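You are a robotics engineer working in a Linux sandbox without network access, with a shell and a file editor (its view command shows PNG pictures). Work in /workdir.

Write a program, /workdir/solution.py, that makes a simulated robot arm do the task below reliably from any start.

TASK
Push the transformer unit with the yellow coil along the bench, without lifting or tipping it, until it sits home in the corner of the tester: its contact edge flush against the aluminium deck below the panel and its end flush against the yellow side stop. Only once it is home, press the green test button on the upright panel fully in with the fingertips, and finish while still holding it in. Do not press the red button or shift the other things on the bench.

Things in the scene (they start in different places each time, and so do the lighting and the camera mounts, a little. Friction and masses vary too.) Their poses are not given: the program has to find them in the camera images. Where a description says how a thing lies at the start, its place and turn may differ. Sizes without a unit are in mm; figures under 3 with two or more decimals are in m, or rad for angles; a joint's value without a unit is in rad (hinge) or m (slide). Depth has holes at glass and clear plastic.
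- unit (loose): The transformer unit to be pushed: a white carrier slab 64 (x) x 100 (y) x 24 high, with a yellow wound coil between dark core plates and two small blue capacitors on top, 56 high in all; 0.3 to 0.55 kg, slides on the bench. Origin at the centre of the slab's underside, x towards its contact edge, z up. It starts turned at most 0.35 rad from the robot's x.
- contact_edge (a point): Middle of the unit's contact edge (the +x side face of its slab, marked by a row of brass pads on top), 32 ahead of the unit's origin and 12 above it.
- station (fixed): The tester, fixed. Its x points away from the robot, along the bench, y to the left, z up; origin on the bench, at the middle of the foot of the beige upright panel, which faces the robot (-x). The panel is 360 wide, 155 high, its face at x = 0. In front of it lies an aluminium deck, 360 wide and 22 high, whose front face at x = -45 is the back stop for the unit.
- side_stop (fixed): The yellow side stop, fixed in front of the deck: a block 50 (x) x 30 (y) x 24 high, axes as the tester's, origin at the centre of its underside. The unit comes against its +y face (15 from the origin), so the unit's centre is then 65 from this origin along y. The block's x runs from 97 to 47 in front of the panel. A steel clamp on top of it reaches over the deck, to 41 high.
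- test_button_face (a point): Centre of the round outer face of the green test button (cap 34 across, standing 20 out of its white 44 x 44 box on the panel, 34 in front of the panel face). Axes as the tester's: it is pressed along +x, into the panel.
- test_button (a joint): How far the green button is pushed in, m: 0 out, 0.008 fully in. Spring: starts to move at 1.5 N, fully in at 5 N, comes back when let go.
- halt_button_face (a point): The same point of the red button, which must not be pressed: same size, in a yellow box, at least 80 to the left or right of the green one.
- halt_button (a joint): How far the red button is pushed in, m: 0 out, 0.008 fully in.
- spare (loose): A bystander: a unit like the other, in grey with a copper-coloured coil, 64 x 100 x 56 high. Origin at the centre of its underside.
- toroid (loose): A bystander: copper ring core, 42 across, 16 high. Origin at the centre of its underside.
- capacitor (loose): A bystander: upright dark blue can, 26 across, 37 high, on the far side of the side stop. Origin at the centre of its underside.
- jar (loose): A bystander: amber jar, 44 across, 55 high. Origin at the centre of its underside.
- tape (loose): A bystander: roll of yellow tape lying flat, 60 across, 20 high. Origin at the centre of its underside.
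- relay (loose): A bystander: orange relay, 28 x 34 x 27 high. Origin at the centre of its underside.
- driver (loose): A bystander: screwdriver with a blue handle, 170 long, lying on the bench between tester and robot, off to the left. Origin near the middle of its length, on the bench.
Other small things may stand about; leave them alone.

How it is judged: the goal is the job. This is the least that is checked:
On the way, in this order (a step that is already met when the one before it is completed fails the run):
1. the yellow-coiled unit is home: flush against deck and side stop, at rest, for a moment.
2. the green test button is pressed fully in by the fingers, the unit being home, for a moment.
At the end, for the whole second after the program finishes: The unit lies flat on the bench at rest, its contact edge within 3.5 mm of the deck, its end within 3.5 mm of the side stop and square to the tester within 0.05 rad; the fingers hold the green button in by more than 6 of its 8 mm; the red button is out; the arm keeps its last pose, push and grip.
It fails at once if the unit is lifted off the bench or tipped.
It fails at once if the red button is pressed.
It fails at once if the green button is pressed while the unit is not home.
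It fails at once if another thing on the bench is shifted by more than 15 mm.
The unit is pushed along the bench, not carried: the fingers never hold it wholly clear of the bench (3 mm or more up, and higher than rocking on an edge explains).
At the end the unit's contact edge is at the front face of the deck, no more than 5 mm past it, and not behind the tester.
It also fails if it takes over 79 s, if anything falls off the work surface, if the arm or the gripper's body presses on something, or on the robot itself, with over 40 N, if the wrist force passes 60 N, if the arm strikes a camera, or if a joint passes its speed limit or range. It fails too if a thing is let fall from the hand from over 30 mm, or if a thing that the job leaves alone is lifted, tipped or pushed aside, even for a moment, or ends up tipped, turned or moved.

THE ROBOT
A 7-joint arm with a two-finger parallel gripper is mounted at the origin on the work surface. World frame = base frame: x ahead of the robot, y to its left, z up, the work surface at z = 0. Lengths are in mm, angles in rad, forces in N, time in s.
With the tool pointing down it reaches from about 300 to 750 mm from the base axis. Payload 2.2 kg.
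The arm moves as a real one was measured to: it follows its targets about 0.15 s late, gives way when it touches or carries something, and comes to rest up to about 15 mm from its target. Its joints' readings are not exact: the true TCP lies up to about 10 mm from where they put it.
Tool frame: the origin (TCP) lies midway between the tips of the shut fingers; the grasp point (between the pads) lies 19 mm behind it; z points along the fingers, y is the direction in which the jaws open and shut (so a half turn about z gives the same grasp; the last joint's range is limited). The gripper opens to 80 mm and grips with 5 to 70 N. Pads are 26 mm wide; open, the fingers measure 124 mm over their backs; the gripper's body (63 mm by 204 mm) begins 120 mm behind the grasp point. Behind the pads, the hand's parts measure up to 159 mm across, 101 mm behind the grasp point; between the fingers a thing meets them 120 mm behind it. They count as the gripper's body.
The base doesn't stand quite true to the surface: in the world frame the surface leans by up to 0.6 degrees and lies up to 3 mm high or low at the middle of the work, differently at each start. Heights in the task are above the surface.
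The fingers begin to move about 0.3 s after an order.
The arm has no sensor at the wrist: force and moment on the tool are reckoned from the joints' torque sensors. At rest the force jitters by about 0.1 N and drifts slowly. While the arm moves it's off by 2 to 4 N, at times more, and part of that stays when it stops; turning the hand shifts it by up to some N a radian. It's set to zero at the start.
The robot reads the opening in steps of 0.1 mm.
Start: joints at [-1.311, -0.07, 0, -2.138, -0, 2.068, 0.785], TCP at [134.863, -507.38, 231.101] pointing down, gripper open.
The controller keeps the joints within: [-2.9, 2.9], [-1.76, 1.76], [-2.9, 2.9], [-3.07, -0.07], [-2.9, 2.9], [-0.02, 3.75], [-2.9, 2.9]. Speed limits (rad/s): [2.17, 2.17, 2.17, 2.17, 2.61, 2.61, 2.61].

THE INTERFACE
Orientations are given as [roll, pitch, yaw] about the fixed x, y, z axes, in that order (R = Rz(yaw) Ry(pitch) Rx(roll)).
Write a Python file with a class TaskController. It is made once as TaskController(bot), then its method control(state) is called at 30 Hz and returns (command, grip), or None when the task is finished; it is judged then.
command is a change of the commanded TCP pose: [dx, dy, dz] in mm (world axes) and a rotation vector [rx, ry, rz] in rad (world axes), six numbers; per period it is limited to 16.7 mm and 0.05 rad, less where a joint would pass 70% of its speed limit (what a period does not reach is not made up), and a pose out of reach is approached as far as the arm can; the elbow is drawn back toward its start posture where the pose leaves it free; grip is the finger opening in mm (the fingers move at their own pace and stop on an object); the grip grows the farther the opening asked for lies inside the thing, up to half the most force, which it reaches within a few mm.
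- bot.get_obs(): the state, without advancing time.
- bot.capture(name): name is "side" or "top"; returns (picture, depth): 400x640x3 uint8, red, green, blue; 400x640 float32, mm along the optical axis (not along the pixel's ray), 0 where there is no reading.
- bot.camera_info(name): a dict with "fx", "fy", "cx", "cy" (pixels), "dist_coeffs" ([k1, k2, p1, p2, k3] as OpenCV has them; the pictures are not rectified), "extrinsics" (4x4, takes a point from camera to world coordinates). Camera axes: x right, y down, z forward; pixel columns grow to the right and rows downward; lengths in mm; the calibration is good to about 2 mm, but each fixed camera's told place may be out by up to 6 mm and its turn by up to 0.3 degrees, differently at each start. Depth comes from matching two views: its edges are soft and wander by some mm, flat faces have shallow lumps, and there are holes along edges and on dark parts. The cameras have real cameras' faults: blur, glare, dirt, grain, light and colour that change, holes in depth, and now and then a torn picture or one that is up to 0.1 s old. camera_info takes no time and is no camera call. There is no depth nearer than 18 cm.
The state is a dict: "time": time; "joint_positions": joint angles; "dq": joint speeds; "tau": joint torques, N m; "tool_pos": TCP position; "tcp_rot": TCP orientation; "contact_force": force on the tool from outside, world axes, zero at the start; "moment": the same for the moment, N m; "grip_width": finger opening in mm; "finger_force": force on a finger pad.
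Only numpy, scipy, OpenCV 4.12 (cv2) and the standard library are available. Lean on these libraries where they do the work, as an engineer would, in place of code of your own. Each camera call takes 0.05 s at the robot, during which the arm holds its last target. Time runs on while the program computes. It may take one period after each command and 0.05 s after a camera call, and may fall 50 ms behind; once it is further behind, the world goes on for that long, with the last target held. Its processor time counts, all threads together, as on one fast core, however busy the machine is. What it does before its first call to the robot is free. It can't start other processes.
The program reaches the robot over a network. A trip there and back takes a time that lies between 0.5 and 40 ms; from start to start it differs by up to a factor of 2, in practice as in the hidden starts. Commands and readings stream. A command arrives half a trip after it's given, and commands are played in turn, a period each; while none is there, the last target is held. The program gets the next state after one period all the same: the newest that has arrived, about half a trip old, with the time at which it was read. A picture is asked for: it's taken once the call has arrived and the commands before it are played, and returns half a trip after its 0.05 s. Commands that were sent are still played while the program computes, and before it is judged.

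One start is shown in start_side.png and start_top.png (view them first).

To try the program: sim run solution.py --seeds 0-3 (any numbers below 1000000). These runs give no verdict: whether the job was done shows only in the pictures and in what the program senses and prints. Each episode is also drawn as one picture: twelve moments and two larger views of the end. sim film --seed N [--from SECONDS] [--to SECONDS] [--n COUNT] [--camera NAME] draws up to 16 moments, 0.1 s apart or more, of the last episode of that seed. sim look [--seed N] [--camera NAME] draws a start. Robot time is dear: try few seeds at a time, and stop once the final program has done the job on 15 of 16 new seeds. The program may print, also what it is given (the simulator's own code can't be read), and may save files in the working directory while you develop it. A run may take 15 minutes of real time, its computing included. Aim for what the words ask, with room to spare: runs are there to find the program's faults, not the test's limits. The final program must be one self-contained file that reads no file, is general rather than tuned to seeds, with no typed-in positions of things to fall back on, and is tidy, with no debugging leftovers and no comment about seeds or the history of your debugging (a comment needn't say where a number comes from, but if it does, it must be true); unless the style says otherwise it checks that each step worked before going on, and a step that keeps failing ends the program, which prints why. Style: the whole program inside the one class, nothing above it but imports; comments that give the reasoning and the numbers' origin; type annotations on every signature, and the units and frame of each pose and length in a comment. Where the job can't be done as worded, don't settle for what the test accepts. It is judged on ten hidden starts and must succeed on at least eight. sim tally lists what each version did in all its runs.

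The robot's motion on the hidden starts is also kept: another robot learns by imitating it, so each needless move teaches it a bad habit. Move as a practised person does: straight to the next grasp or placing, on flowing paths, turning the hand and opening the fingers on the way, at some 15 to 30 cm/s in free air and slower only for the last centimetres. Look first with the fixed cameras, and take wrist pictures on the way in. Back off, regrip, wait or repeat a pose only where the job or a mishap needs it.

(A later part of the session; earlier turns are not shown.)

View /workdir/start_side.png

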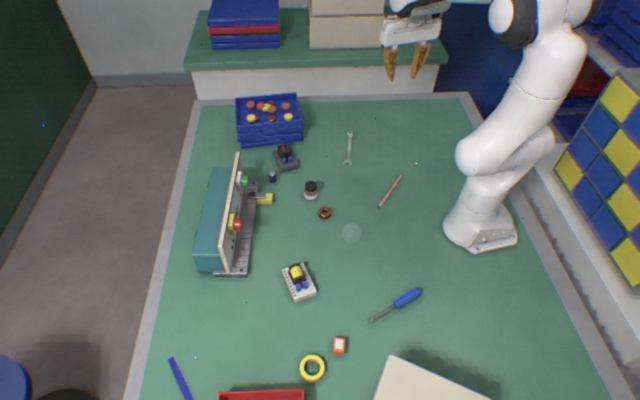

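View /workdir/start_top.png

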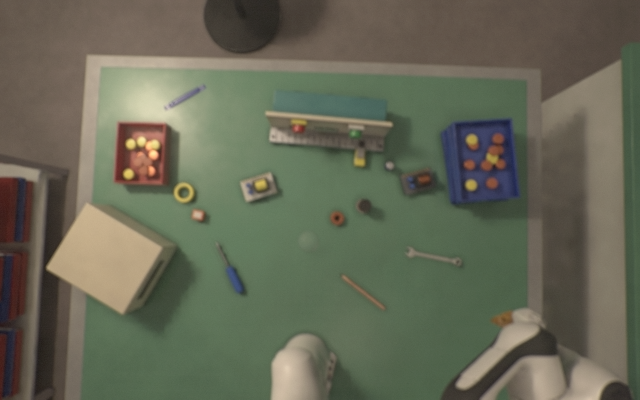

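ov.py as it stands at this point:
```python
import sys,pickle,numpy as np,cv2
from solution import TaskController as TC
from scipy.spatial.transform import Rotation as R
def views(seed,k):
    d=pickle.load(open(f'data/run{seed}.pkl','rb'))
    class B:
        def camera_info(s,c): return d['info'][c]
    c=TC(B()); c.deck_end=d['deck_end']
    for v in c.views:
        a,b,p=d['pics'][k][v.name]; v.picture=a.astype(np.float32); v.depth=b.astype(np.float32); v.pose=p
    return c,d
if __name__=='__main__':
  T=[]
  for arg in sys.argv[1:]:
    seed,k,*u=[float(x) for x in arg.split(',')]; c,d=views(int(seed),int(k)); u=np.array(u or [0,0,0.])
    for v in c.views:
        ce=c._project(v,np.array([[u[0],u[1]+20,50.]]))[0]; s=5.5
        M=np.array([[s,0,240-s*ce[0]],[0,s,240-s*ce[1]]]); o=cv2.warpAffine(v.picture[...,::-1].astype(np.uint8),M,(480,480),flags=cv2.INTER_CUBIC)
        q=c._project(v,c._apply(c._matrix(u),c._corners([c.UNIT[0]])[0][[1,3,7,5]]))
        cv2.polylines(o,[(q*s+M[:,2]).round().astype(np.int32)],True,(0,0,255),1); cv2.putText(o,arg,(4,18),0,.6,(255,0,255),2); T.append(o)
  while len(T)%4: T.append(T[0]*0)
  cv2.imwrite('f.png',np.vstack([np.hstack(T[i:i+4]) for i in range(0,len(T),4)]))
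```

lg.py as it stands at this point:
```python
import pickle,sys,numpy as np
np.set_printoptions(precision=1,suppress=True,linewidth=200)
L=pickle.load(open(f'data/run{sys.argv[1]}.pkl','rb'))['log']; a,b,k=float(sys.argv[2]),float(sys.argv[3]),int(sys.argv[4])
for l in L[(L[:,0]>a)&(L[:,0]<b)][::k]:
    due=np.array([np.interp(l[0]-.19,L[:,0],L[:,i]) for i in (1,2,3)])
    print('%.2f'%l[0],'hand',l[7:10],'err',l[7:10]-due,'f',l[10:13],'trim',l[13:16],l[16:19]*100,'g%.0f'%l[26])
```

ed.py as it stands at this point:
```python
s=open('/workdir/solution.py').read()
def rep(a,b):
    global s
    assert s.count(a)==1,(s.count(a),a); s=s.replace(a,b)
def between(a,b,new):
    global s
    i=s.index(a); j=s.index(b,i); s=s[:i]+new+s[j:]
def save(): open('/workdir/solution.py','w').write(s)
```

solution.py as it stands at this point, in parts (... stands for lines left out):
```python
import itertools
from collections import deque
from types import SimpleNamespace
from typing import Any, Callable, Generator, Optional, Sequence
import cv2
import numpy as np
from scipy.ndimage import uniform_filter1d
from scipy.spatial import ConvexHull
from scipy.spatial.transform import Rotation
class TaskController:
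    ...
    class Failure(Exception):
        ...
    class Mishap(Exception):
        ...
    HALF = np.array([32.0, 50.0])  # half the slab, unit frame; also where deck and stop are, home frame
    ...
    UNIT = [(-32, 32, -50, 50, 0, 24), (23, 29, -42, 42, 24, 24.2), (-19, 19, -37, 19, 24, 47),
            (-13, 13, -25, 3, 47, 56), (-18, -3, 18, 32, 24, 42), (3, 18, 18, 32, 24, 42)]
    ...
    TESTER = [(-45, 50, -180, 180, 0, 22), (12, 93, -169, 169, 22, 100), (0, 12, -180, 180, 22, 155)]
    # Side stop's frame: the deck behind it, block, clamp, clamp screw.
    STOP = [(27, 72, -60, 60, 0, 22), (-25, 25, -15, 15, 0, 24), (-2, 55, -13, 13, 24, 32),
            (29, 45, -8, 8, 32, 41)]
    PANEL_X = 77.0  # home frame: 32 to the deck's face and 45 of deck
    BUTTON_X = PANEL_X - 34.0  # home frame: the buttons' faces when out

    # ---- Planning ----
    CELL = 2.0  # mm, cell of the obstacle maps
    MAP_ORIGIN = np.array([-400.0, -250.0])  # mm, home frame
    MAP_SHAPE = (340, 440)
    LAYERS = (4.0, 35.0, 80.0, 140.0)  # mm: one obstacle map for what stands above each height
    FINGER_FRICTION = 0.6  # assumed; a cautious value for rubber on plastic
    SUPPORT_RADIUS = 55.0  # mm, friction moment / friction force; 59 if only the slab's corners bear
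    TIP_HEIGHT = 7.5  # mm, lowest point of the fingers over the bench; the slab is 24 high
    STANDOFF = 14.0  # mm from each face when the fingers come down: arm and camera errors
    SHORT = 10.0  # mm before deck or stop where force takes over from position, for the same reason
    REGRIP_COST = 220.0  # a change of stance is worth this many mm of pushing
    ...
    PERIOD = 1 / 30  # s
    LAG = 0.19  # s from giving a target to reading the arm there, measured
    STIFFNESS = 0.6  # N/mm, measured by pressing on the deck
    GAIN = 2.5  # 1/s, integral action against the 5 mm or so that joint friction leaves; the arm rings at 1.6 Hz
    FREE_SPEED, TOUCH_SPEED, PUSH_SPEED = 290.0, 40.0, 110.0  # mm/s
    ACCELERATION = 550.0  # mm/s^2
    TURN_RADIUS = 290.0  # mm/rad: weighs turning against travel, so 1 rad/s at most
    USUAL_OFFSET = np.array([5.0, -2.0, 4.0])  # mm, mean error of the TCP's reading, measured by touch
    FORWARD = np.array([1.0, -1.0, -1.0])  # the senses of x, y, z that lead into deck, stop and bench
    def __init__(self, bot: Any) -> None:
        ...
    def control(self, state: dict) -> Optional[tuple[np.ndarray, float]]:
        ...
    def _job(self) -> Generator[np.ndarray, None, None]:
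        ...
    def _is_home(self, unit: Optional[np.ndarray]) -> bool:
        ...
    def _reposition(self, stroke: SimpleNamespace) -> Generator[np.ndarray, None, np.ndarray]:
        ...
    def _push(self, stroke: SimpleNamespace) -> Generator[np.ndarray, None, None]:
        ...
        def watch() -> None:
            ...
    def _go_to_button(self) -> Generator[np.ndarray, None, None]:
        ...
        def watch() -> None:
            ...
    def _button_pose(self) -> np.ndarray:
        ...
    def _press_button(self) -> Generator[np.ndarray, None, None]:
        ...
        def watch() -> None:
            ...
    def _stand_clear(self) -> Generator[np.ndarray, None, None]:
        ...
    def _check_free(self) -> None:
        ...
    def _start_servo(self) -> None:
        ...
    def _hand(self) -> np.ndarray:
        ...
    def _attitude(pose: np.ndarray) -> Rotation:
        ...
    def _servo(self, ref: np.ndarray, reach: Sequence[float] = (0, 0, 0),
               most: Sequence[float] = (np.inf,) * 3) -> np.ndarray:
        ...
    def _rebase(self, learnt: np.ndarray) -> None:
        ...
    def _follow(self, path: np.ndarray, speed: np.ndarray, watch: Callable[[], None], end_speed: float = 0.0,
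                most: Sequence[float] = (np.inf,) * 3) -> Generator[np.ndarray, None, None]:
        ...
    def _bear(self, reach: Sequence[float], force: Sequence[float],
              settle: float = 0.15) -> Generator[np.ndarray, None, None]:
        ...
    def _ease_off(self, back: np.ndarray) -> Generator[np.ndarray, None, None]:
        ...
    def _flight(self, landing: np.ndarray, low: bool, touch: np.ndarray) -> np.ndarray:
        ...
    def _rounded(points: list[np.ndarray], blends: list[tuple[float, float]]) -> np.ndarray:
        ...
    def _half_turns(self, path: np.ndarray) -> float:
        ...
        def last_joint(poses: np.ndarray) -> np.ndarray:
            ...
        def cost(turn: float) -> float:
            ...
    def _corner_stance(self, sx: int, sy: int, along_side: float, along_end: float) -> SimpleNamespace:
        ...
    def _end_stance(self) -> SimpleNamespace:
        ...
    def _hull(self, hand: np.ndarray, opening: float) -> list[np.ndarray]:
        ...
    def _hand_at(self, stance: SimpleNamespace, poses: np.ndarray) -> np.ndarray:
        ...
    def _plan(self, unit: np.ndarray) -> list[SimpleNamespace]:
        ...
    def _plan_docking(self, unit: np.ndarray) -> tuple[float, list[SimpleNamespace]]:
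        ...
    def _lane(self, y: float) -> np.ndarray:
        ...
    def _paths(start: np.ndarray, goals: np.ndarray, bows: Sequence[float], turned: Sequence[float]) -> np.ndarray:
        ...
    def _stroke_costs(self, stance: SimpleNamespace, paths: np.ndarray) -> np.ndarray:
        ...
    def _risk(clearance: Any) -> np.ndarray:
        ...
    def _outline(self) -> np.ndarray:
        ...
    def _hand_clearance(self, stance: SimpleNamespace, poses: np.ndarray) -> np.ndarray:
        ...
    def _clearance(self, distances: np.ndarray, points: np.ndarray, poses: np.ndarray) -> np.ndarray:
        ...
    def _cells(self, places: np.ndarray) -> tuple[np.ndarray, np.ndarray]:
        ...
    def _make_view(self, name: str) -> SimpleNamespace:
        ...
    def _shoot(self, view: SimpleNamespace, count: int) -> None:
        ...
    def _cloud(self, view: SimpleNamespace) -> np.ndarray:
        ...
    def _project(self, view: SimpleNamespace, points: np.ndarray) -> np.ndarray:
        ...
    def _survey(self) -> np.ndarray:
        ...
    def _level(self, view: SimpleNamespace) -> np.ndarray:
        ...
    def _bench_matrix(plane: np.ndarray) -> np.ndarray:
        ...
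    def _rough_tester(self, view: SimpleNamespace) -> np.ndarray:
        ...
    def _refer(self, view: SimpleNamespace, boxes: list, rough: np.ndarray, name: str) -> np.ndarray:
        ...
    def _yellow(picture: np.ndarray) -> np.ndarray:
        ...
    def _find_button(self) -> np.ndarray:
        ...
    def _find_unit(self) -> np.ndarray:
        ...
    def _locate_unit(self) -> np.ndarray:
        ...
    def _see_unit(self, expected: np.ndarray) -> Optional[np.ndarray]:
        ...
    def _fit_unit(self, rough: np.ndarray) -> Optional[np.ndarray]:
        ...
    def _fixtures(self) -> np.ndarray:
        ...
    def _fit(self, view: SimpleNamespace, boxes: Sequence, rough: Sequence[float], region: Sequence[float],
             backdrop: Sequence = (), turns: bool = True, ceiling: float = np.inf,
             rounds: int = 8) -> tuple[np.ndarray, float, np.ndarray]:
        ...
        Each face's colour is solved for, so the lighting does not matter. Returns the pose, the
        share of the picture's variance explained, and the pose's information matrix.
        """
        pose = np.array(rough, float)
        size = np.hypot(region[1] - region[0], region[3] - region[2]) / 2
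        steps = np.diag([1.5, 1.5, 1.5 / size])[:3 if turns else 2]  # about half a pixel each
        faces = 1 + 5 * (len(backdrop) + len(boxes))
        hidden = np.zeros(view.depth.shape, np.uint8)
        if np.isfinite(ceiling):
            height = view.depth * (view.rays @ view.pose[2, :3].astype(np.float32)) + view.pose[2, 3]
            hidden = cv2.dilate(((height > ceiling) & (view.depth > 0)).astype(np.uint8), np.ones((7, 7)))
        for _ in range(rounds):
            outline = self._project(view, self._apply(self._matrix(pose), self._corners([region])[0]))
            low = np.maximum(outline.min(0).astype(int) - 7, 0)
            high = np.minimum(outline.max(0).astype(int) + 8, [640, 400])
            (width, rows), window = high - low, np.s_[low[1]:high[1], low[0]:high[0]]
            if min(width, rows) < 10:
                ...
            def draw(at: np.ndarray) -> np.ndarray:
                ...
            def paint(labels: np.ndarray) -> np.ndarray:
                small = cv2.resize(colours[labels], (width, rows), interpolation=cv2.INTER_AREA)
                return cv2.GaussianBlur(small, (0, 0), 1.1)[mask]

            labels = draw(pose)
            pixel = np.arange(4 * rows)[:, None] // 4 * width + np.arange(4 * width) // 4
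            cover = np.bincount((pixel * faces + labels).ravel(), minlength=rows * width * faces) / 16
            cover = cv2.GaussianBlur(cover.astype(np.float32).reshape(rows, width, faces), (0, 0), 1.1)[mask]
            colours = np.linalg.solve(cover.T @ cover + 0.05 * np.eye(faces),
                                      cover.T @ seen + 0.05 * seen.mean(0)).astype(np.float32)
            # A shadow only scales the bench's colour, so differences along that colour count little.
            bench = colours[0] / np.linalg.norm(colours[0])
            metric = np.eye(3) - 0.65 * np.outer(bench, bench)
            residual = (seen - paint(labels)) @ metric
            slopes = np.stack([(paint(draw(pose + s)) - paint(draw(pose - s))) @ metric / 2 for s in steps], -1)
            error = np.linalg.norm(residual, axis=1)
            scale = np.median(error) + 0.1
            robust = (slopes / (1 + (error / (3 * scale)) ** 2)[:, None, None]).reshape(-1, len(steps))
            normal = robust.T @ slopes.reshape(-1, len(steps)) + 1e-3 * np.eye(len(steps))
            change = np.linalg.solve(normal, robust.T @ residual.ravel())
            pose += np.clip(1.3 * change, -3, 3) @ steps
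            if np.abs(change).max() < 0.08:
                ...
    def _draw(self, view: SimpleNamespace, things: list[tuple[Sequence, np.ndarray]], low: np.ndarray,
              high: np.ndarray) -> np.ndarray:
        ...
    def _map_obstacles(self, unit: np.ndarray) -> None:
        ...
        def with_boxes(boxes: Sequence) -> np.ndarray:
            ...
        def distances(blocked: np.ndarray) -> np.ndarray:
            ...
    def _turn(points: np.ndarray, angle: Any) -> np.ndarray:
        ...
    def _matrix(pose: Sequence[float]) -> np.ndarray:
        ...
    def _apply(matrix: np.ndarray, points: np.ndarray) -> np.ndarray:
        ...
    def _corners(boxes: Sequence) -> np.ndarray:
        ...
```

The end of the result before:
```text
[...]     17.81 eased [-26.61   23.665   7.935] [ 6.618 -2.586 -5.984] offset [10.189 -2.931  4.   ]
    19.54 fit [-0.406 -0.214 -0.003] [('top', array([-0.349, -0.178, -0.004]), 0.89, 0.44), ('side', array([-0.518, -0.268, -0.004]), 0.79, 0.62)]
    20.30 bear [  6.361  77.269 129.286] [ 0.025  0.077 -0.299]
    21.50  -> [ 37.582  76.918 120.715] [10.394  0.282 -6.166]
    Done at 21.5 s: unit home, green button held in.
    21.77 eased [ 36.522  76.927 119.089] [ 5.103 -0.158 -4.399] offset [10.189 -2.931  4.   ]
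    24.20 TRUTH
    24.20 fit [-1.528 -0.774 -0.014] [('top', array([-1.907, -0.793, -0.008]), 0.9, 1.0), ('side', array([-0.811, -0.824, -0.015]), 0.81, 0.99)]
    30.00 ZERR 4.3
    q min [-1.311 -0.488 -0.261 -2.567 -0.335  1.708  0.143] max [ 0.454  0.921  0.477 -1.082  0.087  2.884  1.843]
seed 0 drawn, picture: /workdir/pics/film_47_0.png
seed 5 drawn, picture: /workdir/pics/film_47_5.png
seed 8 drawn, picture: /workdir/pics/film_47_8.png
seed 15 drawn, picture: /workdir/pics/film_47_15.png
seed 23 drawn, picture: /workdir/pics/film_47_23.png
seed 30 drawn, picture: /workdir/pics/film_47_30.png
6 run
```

```bash
cd /workdir; sed -i 's/s=5.5/s=8/; s/u\[1\]+20,50/u[1]+5,30/' ov.py; python3 ov.py 0,2 23,2 23,4 23,9 5,2 5,3 8,3 15,3; python3 lg.py 23 6.5 8.6 3;
```

View /workdir/f.png

```text
6.51 hand [-72.9  39.4   9.3] err [ 1.7 -0.6 -0.5] f [ 1.4  1.6 -1.2] trim [ 4.8  1.2 -5. ] [-0.9  1.2 -2.3] g77
6.61 hand [-62.6  41.6   9.2] err [ 1.4 -0.6 -0.6] f [ 1.9  1.9 -0.8] trim [ 4.5  1.4 -4.8] [-0.8  1.3 -2.3] g77
6.71 hand [-52.5  43.7   9.3] err [ 1.1 -0.4 -0.5] f [ 2.2  1.3 -1. ] trim [ 4.2  1.5 -4.7] [-0.8  1.5 -2. ] g77
6.81 hand [-43.5  45.5   9. ] err [ 0.9 -0.1 -0.8] f [ 2.   1.6 -0.2] trim [ 6.3 -1.  -4.5] [-0.7  1.7 -1.6] g77
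6.91 hand [-37.2  46.7   8. ] err [ 1.3  0.2 -1.9] f [ 1.9  1.1 -0.1] trim [ 9.6 -4.7 -4.2] [-0.7  1.8 -1. ] g77
7.01 hand [-33.4  45.8   6.8] err [ 4.5 -0.9 -3. ] f [ 1.8  0.1 -0.2] trim [13.1 -8.4 -3.5] [-0.7  1.9 -0.4] g77
7.11 hand [-29.9  42.7   7. ] err [ 8.  -3.9 -2.9] f [ 1.4 -0.4 -0.2] trim [ 16.6 -12.2  -2.7] [-0.7  1.9  0. ] g77
7.21 hand [-26.4  38.2   7.4] err [11.4 -8.5 -2.4] f [ 0.8 -0.8  0.4] trim [ 20.3 -15.9  -2.1] [-0.7  1.8  0.4] g77
7.31 hand [-23.9  34.    7.4] err [ 13.9 -12.7  -2.4] f [ 1.7 -0.8 -0.1] trim [ 23.9 -19.7  -1.5] [-0.7  1.8  0.6] g77
7.41 hand [-23.4  32.    7.2] err [ 14.4 -14.6  -2.6] f [ 4.  -2.  -1.6] trim [ 26.8 -23.2  -0.9] [-0.7  1.6  0.9] g77
7.51 hand [-22.8  30.3   7.1] err [ 15.  -16.3  -2.8] f [ 5.7 -2.6 -1.7] trim [ 28.7 -26.4  -0.2] [-0.8  1.3  1.1] g77
7.61 hand [-22.   27.8   6.9] err [ 15.9 -18.8  -2.9] f [ 6.5 -4.8 -0.6] trim [ 30.3 -29.1   0.5] [-0.8  1.   1.4] g77
7.71 hand [-21.9  27.9   6.8] err [ 16.  -18.8  -3. ] f [ 7.6 -5.9 -2.2] trim [ 31.5 -31.1   1.3] [-0.9  0.6  1.6] g77
7.81 hand [-21.7  27.7   6.8] err [ 16.1 -18.9  -3.1] f [ 9.3 -6.8 -4.1] trim [ 32.  -32.5   2. ] [-1.   0.1  1.8] g77
7.91 hand [-21.6  27.5   6.6] err [ 16.2 -19.1  -3.2] f [10.2 -7.8 -5.2] trim [ 32.1 -33.6   2.8] [-1.1 -0.3  2. ] g77
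8.01 hand [-21.6  27.4   6.7] err [ 16.2 -19.2  -3.1] f [10.2 -8.6 -4.4] trim [ 32.  -34.3   3.6] [-1.2 -0.8  2.2] g77
8.11 hand [-25.3  22.    6.7] err [ 12.5 -24.7  -3.1] f [ 9.8 -9.2 -3.4] trim [ 13.1 -12.8   4.4] [-1.2 -1.3  2.3] g77
8.33 hand [-25.4  21.9   6.7] err [ 0.5 -0.7 -3.2] f [ 9.3 -9.3 -2.4] trim [ 4.9 -5.2  5.2] [-1.1 -1.7  2.4] g77
8.43 hand [-26.1  22.5   6.5] err [ 0.1 -0.4 -3.3] f [ 5.1 -4.8 -0.9] trim [-3.2  2.5  6. ] [-0.9 -2.2  2.5] g77
8.53 hand [-27.8  23.9   6.9] err [-0.4 -0.3 -3. ] f [-0.4 -0.3  0.4] trim [-5.9  5.   6.8] [-0.7 -2.5  2.4] g77
```

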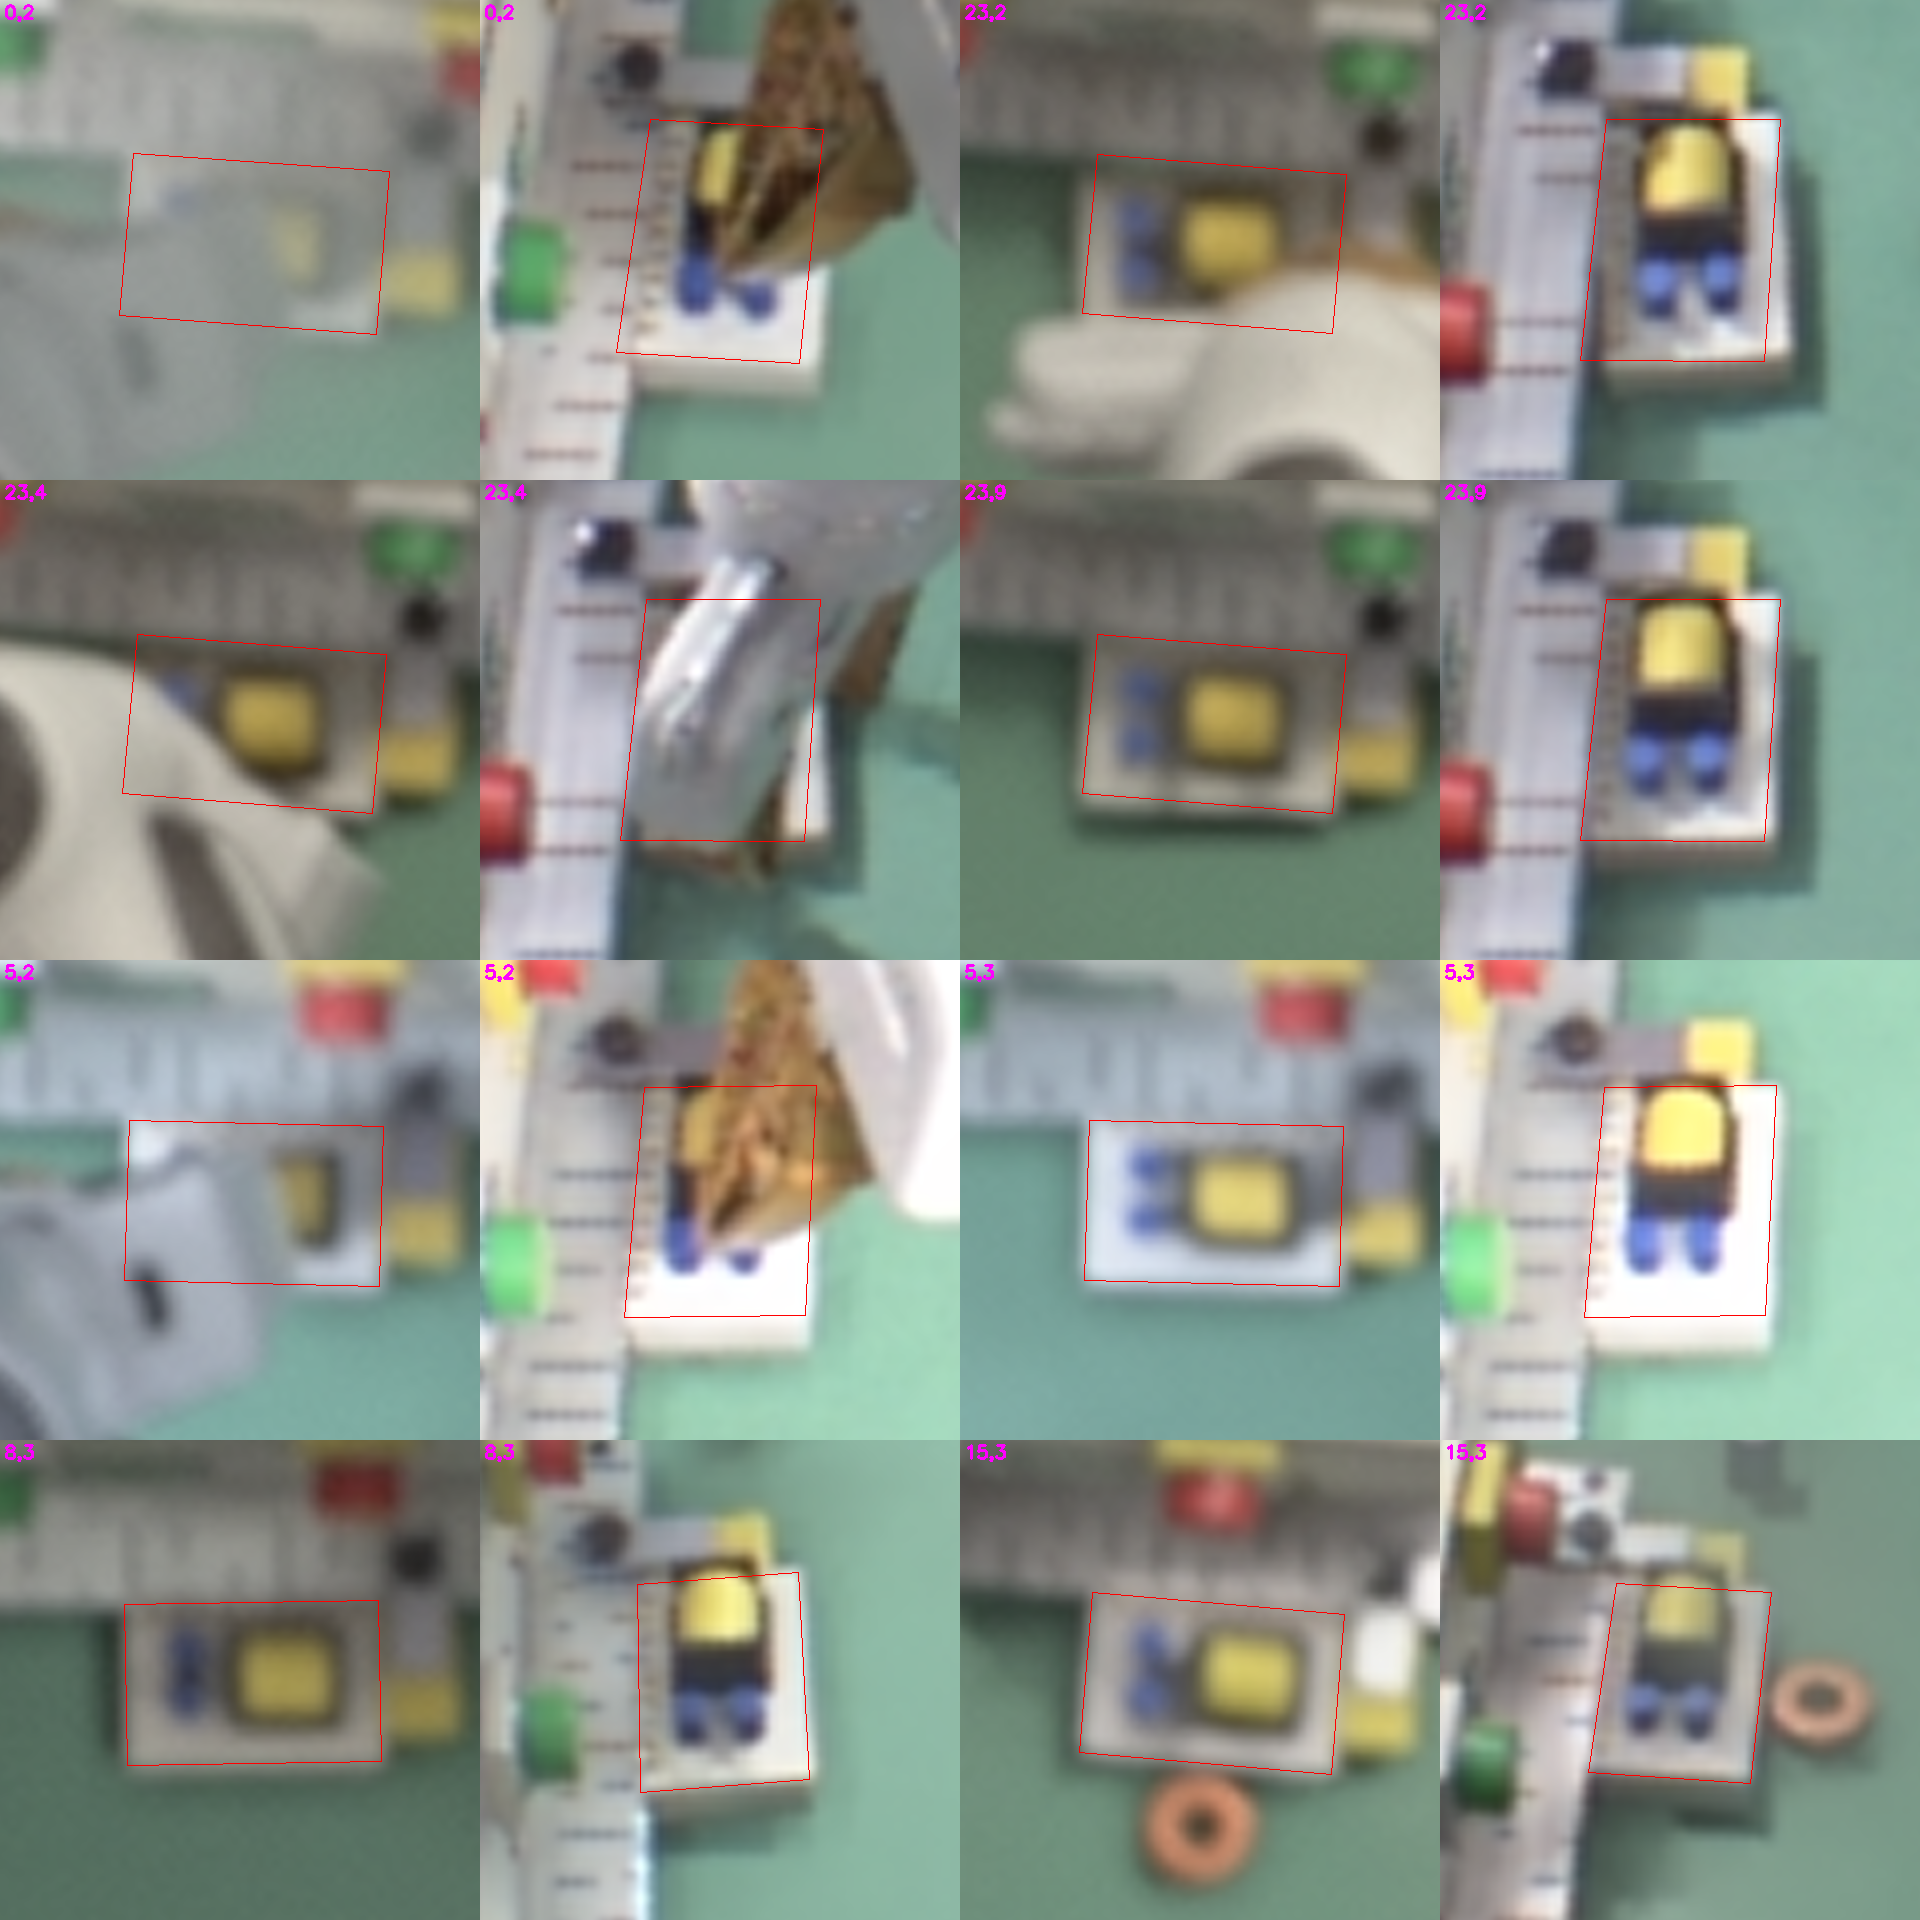

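```bash
cd /workdir; mkdir -p data/old; cp data/run*.pkl data/old/; python3 - <<'E'
from ed import *
rep("""            residual = (seen - paint(labels)) @ metric
            slopes = np.stack([(paint(draw(pose + s)) - paint(draw(pose - s))) @ metric / 2 for s in steps], -1)
""","""            model = paint(labels)
            # Shadows on the thing itself: let the light's strength vary slowly over the picture.
            sums = np.zeros((rows, width, 2), np.float32)
            sums[mask] = np.c_[(seen * model).sum(1), (model * model).sum(1)]
            sums = cv2.GaussianBlur(sums, (0, 0), self.SG)[mask]
            light = sums[:, :1] / (sums[:, 1:] + 1e-6)
            residual = (seen - light * model) @ metric
            slopes = np.stack([light * (paint(draw(pose + s)) - paint(draw(pose - s))) @ metric / 2 for s in steps], -1)
""")
rep("""            colours = np.linalg.solve(cover.T @ cover""","""            cover *= np.clip(shade[window][mask], .2, 3)[:, None]
            colours = np.linalg.solve(cover.T @ cover""")
rep("""            residual = (seen - light * model)""","""            shade[window][mask] = light[:, 0]
            residual = (seen - light * model)""")
rep("        hidden = np.zeros(view.depth.shape, np.uint8)\n","        hidden = np.zeros(view.depth.shape, np.uint8)\n        shade = np.ones(view.depth.shape, np.float32)\n")
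rep("np.eye(3) - 0.65 * np.outer","np.eye(3) - self.LW * np.outer")
rep("np.ones((7, 7)))","np.ones((self.DL, self.DL)))")
rep("    CELL = 2.0","    SG, LW, DL = 4, .65, 7\n    CELL = 2.0")
save()
E
cat > ft.py <<'E'
import sys,pickle,numpy as np,cv2,itertools
from ov import views,TC
np.set_printoptions(precision=2,suppress=True,linewidth=200)
cases={5:(2,3),23:(8,9),8:(2,3),15:(2,3),30:(3,4),11:(1,2),27:(2,3),2:(2,3),19:(1,2),0:(2,3)}
V={(s,k):views(s,k)[0] for s,ks in cases.items() for k in ks}; V[23,2]=views(23,2)[0]
def f(c):
    c.fits=[]; u=c._fit_unit(np.zeros(3)); return np.array([u,c.fits[0][1],c.fits[1][1]])*[1,1,50]
for SG,LW,DL in eval(sys.argv[1]):
    TC.SG,TC.LW,TC.DL=SG,LW,DL; R=np.array([[f(V[s,k]) for k in ks] for s,ks in cases.items()])
    T=R[:-1,1]; rms=lambda a:np.sqrt((a**2).mean(0))
    print(SG,LW,DL,'truth mean',T[:,0].mean(0),'top-side',rms(T[:,1]-T[:,2]),'partial-truth',rms(R[:-1,0,0]-T[:,0]),'seed0',R[-1,0,0],'jam',f(V[23,2]).ravel())
E
OMP_NUM_THREADS=1 python3 ft.py "itertools.product((100,5,3,2),(.65,.3,0),(7,11))"
```

```text
100 0.65 7 truth mean [-1.28  0.14 -0.44] top-side [0.92 0.8  0.97] partial-truth [1.01 0.45 0.82] seed0 [-0.25  0.55  3.1 ] jam [-4.1   2.31  3.08 -3.71  3.71  0.75 -4.11  1.36  4.6 ]
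100 0.65 11 truth mean [-1.28  0.14 -0.43] top-side [0.98 0.8  1.  ] partial-truth [1.2  0.57 1.19] seed0 [0.24 0.21 2.83] jam [-3.83  2.12  3.23 -3.39  4.01  0.75 -4.11  1.36  4.6 ]
100 0.3 7 truth mean [-1.43  0.24 -0.37] top-side [1.22 0.85 1.06] partial-truth [0.84 0.53 0.71] seed0 [-0.12  0.16  3.09] jam [-4.49  2.54  2.51 -3.74  3.82  0.25 -4.88  1.74  4.1 ]
100 0.3 11 truth mean [-1.46  0.24 -0.38] top-side [1.28 0.83 1.04] partial-truth [1.18 0.66 1.2 ] seed0 [0.25 0.01 2.16] jam [-4.22  2.28  2.49 -3.35  3.84  0.2  -4.88  1.74  4.1 ]
100 0 7 truth mean [-1.46  0.29 -0.3 ] top-side [1.32 0.83 1.19] partial-truth [0.76 0.62 0.56] seed0 [ 0.09 -0.1   3.2 ] jam [-4.52  2.48  2.48 -3.73  3.84  0.05 -4.87  1.68  4.35]
100 0 11 truth mean [-1.47  0.28 -0.31] top-side [1.41 0.83 1.16] partial-truth [1.22 0.75 1.08] seed0 [0.36 0.05 2.23] jam [-4.28  2.19  2.51 -3.41  3.8   0.1  -4.87  1.68  4.35]
5 0.65 7 truth mean [-1.03  0.16 -0.26] top-side [0.77 0.87 0.73] partial-truth [0.79 0.36 0.87] seed0 [-1.56  0.8   2.51] jam [-3.69  2.14  4.65 -3.81  3.51  1.9  -3.55  1.16  5.5 ]
5 0.65 11 truth mean [-1.05  0.16 -0.26] top-side [0.79 0.86 0.68] partial-truth [1.02 0.52 1.22] seed0 [-0.01  0.68  2.19] jam [-3.26  1.86  4.85 -2.91  3.84  2.5  -3.55  1.16  5.5 ]
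5 0.3 7 truth mean [-1.09  0.23 -0.14] top-side [1.14 0.81 0.67] partial-truth [0.78 0.4  1.05] seed0 [-0.71  0.82  2.87] jam [-4.41  2.23  3.74 -4.07  3.56  0.95 -4.26  1.45  5.15]
5 0.3 11 truth mean [-1.07  0.23 -0.12] top-side [1.14 0.83 0.71] partial-truth [0.97 0.61 1.33] seed0 [-0.14  0.49  1.52] jam [-4.08  1.96  3.59 -3.51  3.84  0.3  -4.26  1.45  5.15]
5 0 7 truth mean [-1.02  0.26 -0.07] top-side [1.2  0.83 0.75] partial-truth [0.8  0.41 1.14] seed0 [-0.21  0.38  2.43] jam [-4.44  2.26  3.66 -4.02  3.59  0.6  -4.36  1.5   5.2 ]
5 0 11 truth mean [-1.04  0.25 -0.07] top-side [1.27 0.85 0.77] partial-truth [0.86 0.6  1.28] seed0 [-0.02  0.7   1.57] jam [-4.2   1.94  3.49 -3.48  3.73  0.05 -4.36  1.5   5.2 ]
3 0.65 7 truth mean [-0.95  0.14 -0.25] top-side [0.75 0.92 0.68] partial-truth [0.75 0.35 0.73] seed0 [-1.85  0.93  2.77] jam [-3.43  2.13  4.95 -3.43  3.44  3.3  -3.42  1.01  5.5 ]
3 0.65 11 truth mean [-0.95  0.15 -0.25] top-side [0.76 0.92 0.7 ] partial-truth [0.97 0.46 1.29] seed0 [-0.19  0.67  1.83] jam [-3.09  1.8   5.51 -1.45  3.57  5.2  -3.42  1.01  5.5 ]
3 0.3 7 truth mean [-0.87  0.17 -0.09] top-side [1.1  0.84 0.66] partial-truth [0.68 0.37 0.75] seed0 [-0.92  0.82  2.96] jam [-4.09  2.09  4.16 -3.89  3.5   1.3  -4.    1.28  5.45]
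3 0.3 11 truth mean [-0.88  0.16 -0.09] top-side [1.11 0.84 0.69] partial-truth [0.88 0.48 1.3 ] seed0 [0.65 0.81 2.68] jam [-3.8   1.81  3.94 -3.25  3.86  0.35 -4.    1.28  5.45]
3 0 7 truth mean [-0.9   0.2  -0.06] top-side [1.2  0.9  0.66] partial-truth [0.67 0.4  0.88] seed0 [-0.84  0.76  2.87] jam [-4.23  2.09  4.09 -3.99  3.54  1.05 -4.11  1.33  5.45]
3 0 11 truth mean [-0.9   0.21 -0.07] top-side [1.23 0.89 0.66] partial-truth [0.85 0.5  1.33] seed0 [0.71 1.58 2.72] jam [-3.96  1.78  4.04 -3.33  3.84  0.05 -4.11  1.33  5.45]
2 0.65 7 truth mean [-0.79  0.12 -0.2 ] top-side [0.6  1.   0.62] partial-truth [0.7  0.32 0.72] seed0 [-1.8   0.82  2.94] jam [-3.32  2.01  5.3  -3.07  3.54  3.9  -3.31  0.76  5.45]
2 0.65 11 truth mean [-0.82  0.12 -0.2 ] top-side [0.59 0.98 0.61] partial-truth [1.04 0.43 1.32] seed0 [-0.33  0.84  1.94] jam [-2.89  1.83  5.37 -1.39  3.71  4.9  -3.31  0.76  5.45]
2 0.3 7 truth mean [-0.8   0.1  -0.14] top-side [0.9  0.99 0.65] partial-truth [0.58 0.32 0.6 ] seed0 [-1.2   0.73  2.71] jam [-3.77  1.94  4.3  -3.56  3.6   1.4  -3.78  1.06  5.45]
2 0.3 11 truth mean [-0.81  0.11 -0.13] top-side [0.95 1.01 0.68] partial-truth [0.86 0.4  1.08] seed0 [-0.17  0.75  1.59] jam [-3.42  1.62  5.11 -0.41  3.95  1.75 -3.78  1.06  5.45]
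2 0 7 truth mean [-0.79  0.12 -0.1 ] top-side [1.   1.02 0.63] partial-truth [0.68 0.32 0.7 ] seed0 [-1.29  0.52  2.42] jam [-3.84  1.99  3.88 -3.57  3.62  0.85 -3.9   1.1   5.5 ]
2 0 11 truth mean [-0.79  0.13 -0.1 ] top-side [1.01 1.01 0.63] partial-truth [0.83 0.49 1.18] seed0 [-0.04  1.12  1.99] jam [-3.49  1.6   5.   -0.17  4.03  0.6  -3.9   1.1   5.5 ]
```

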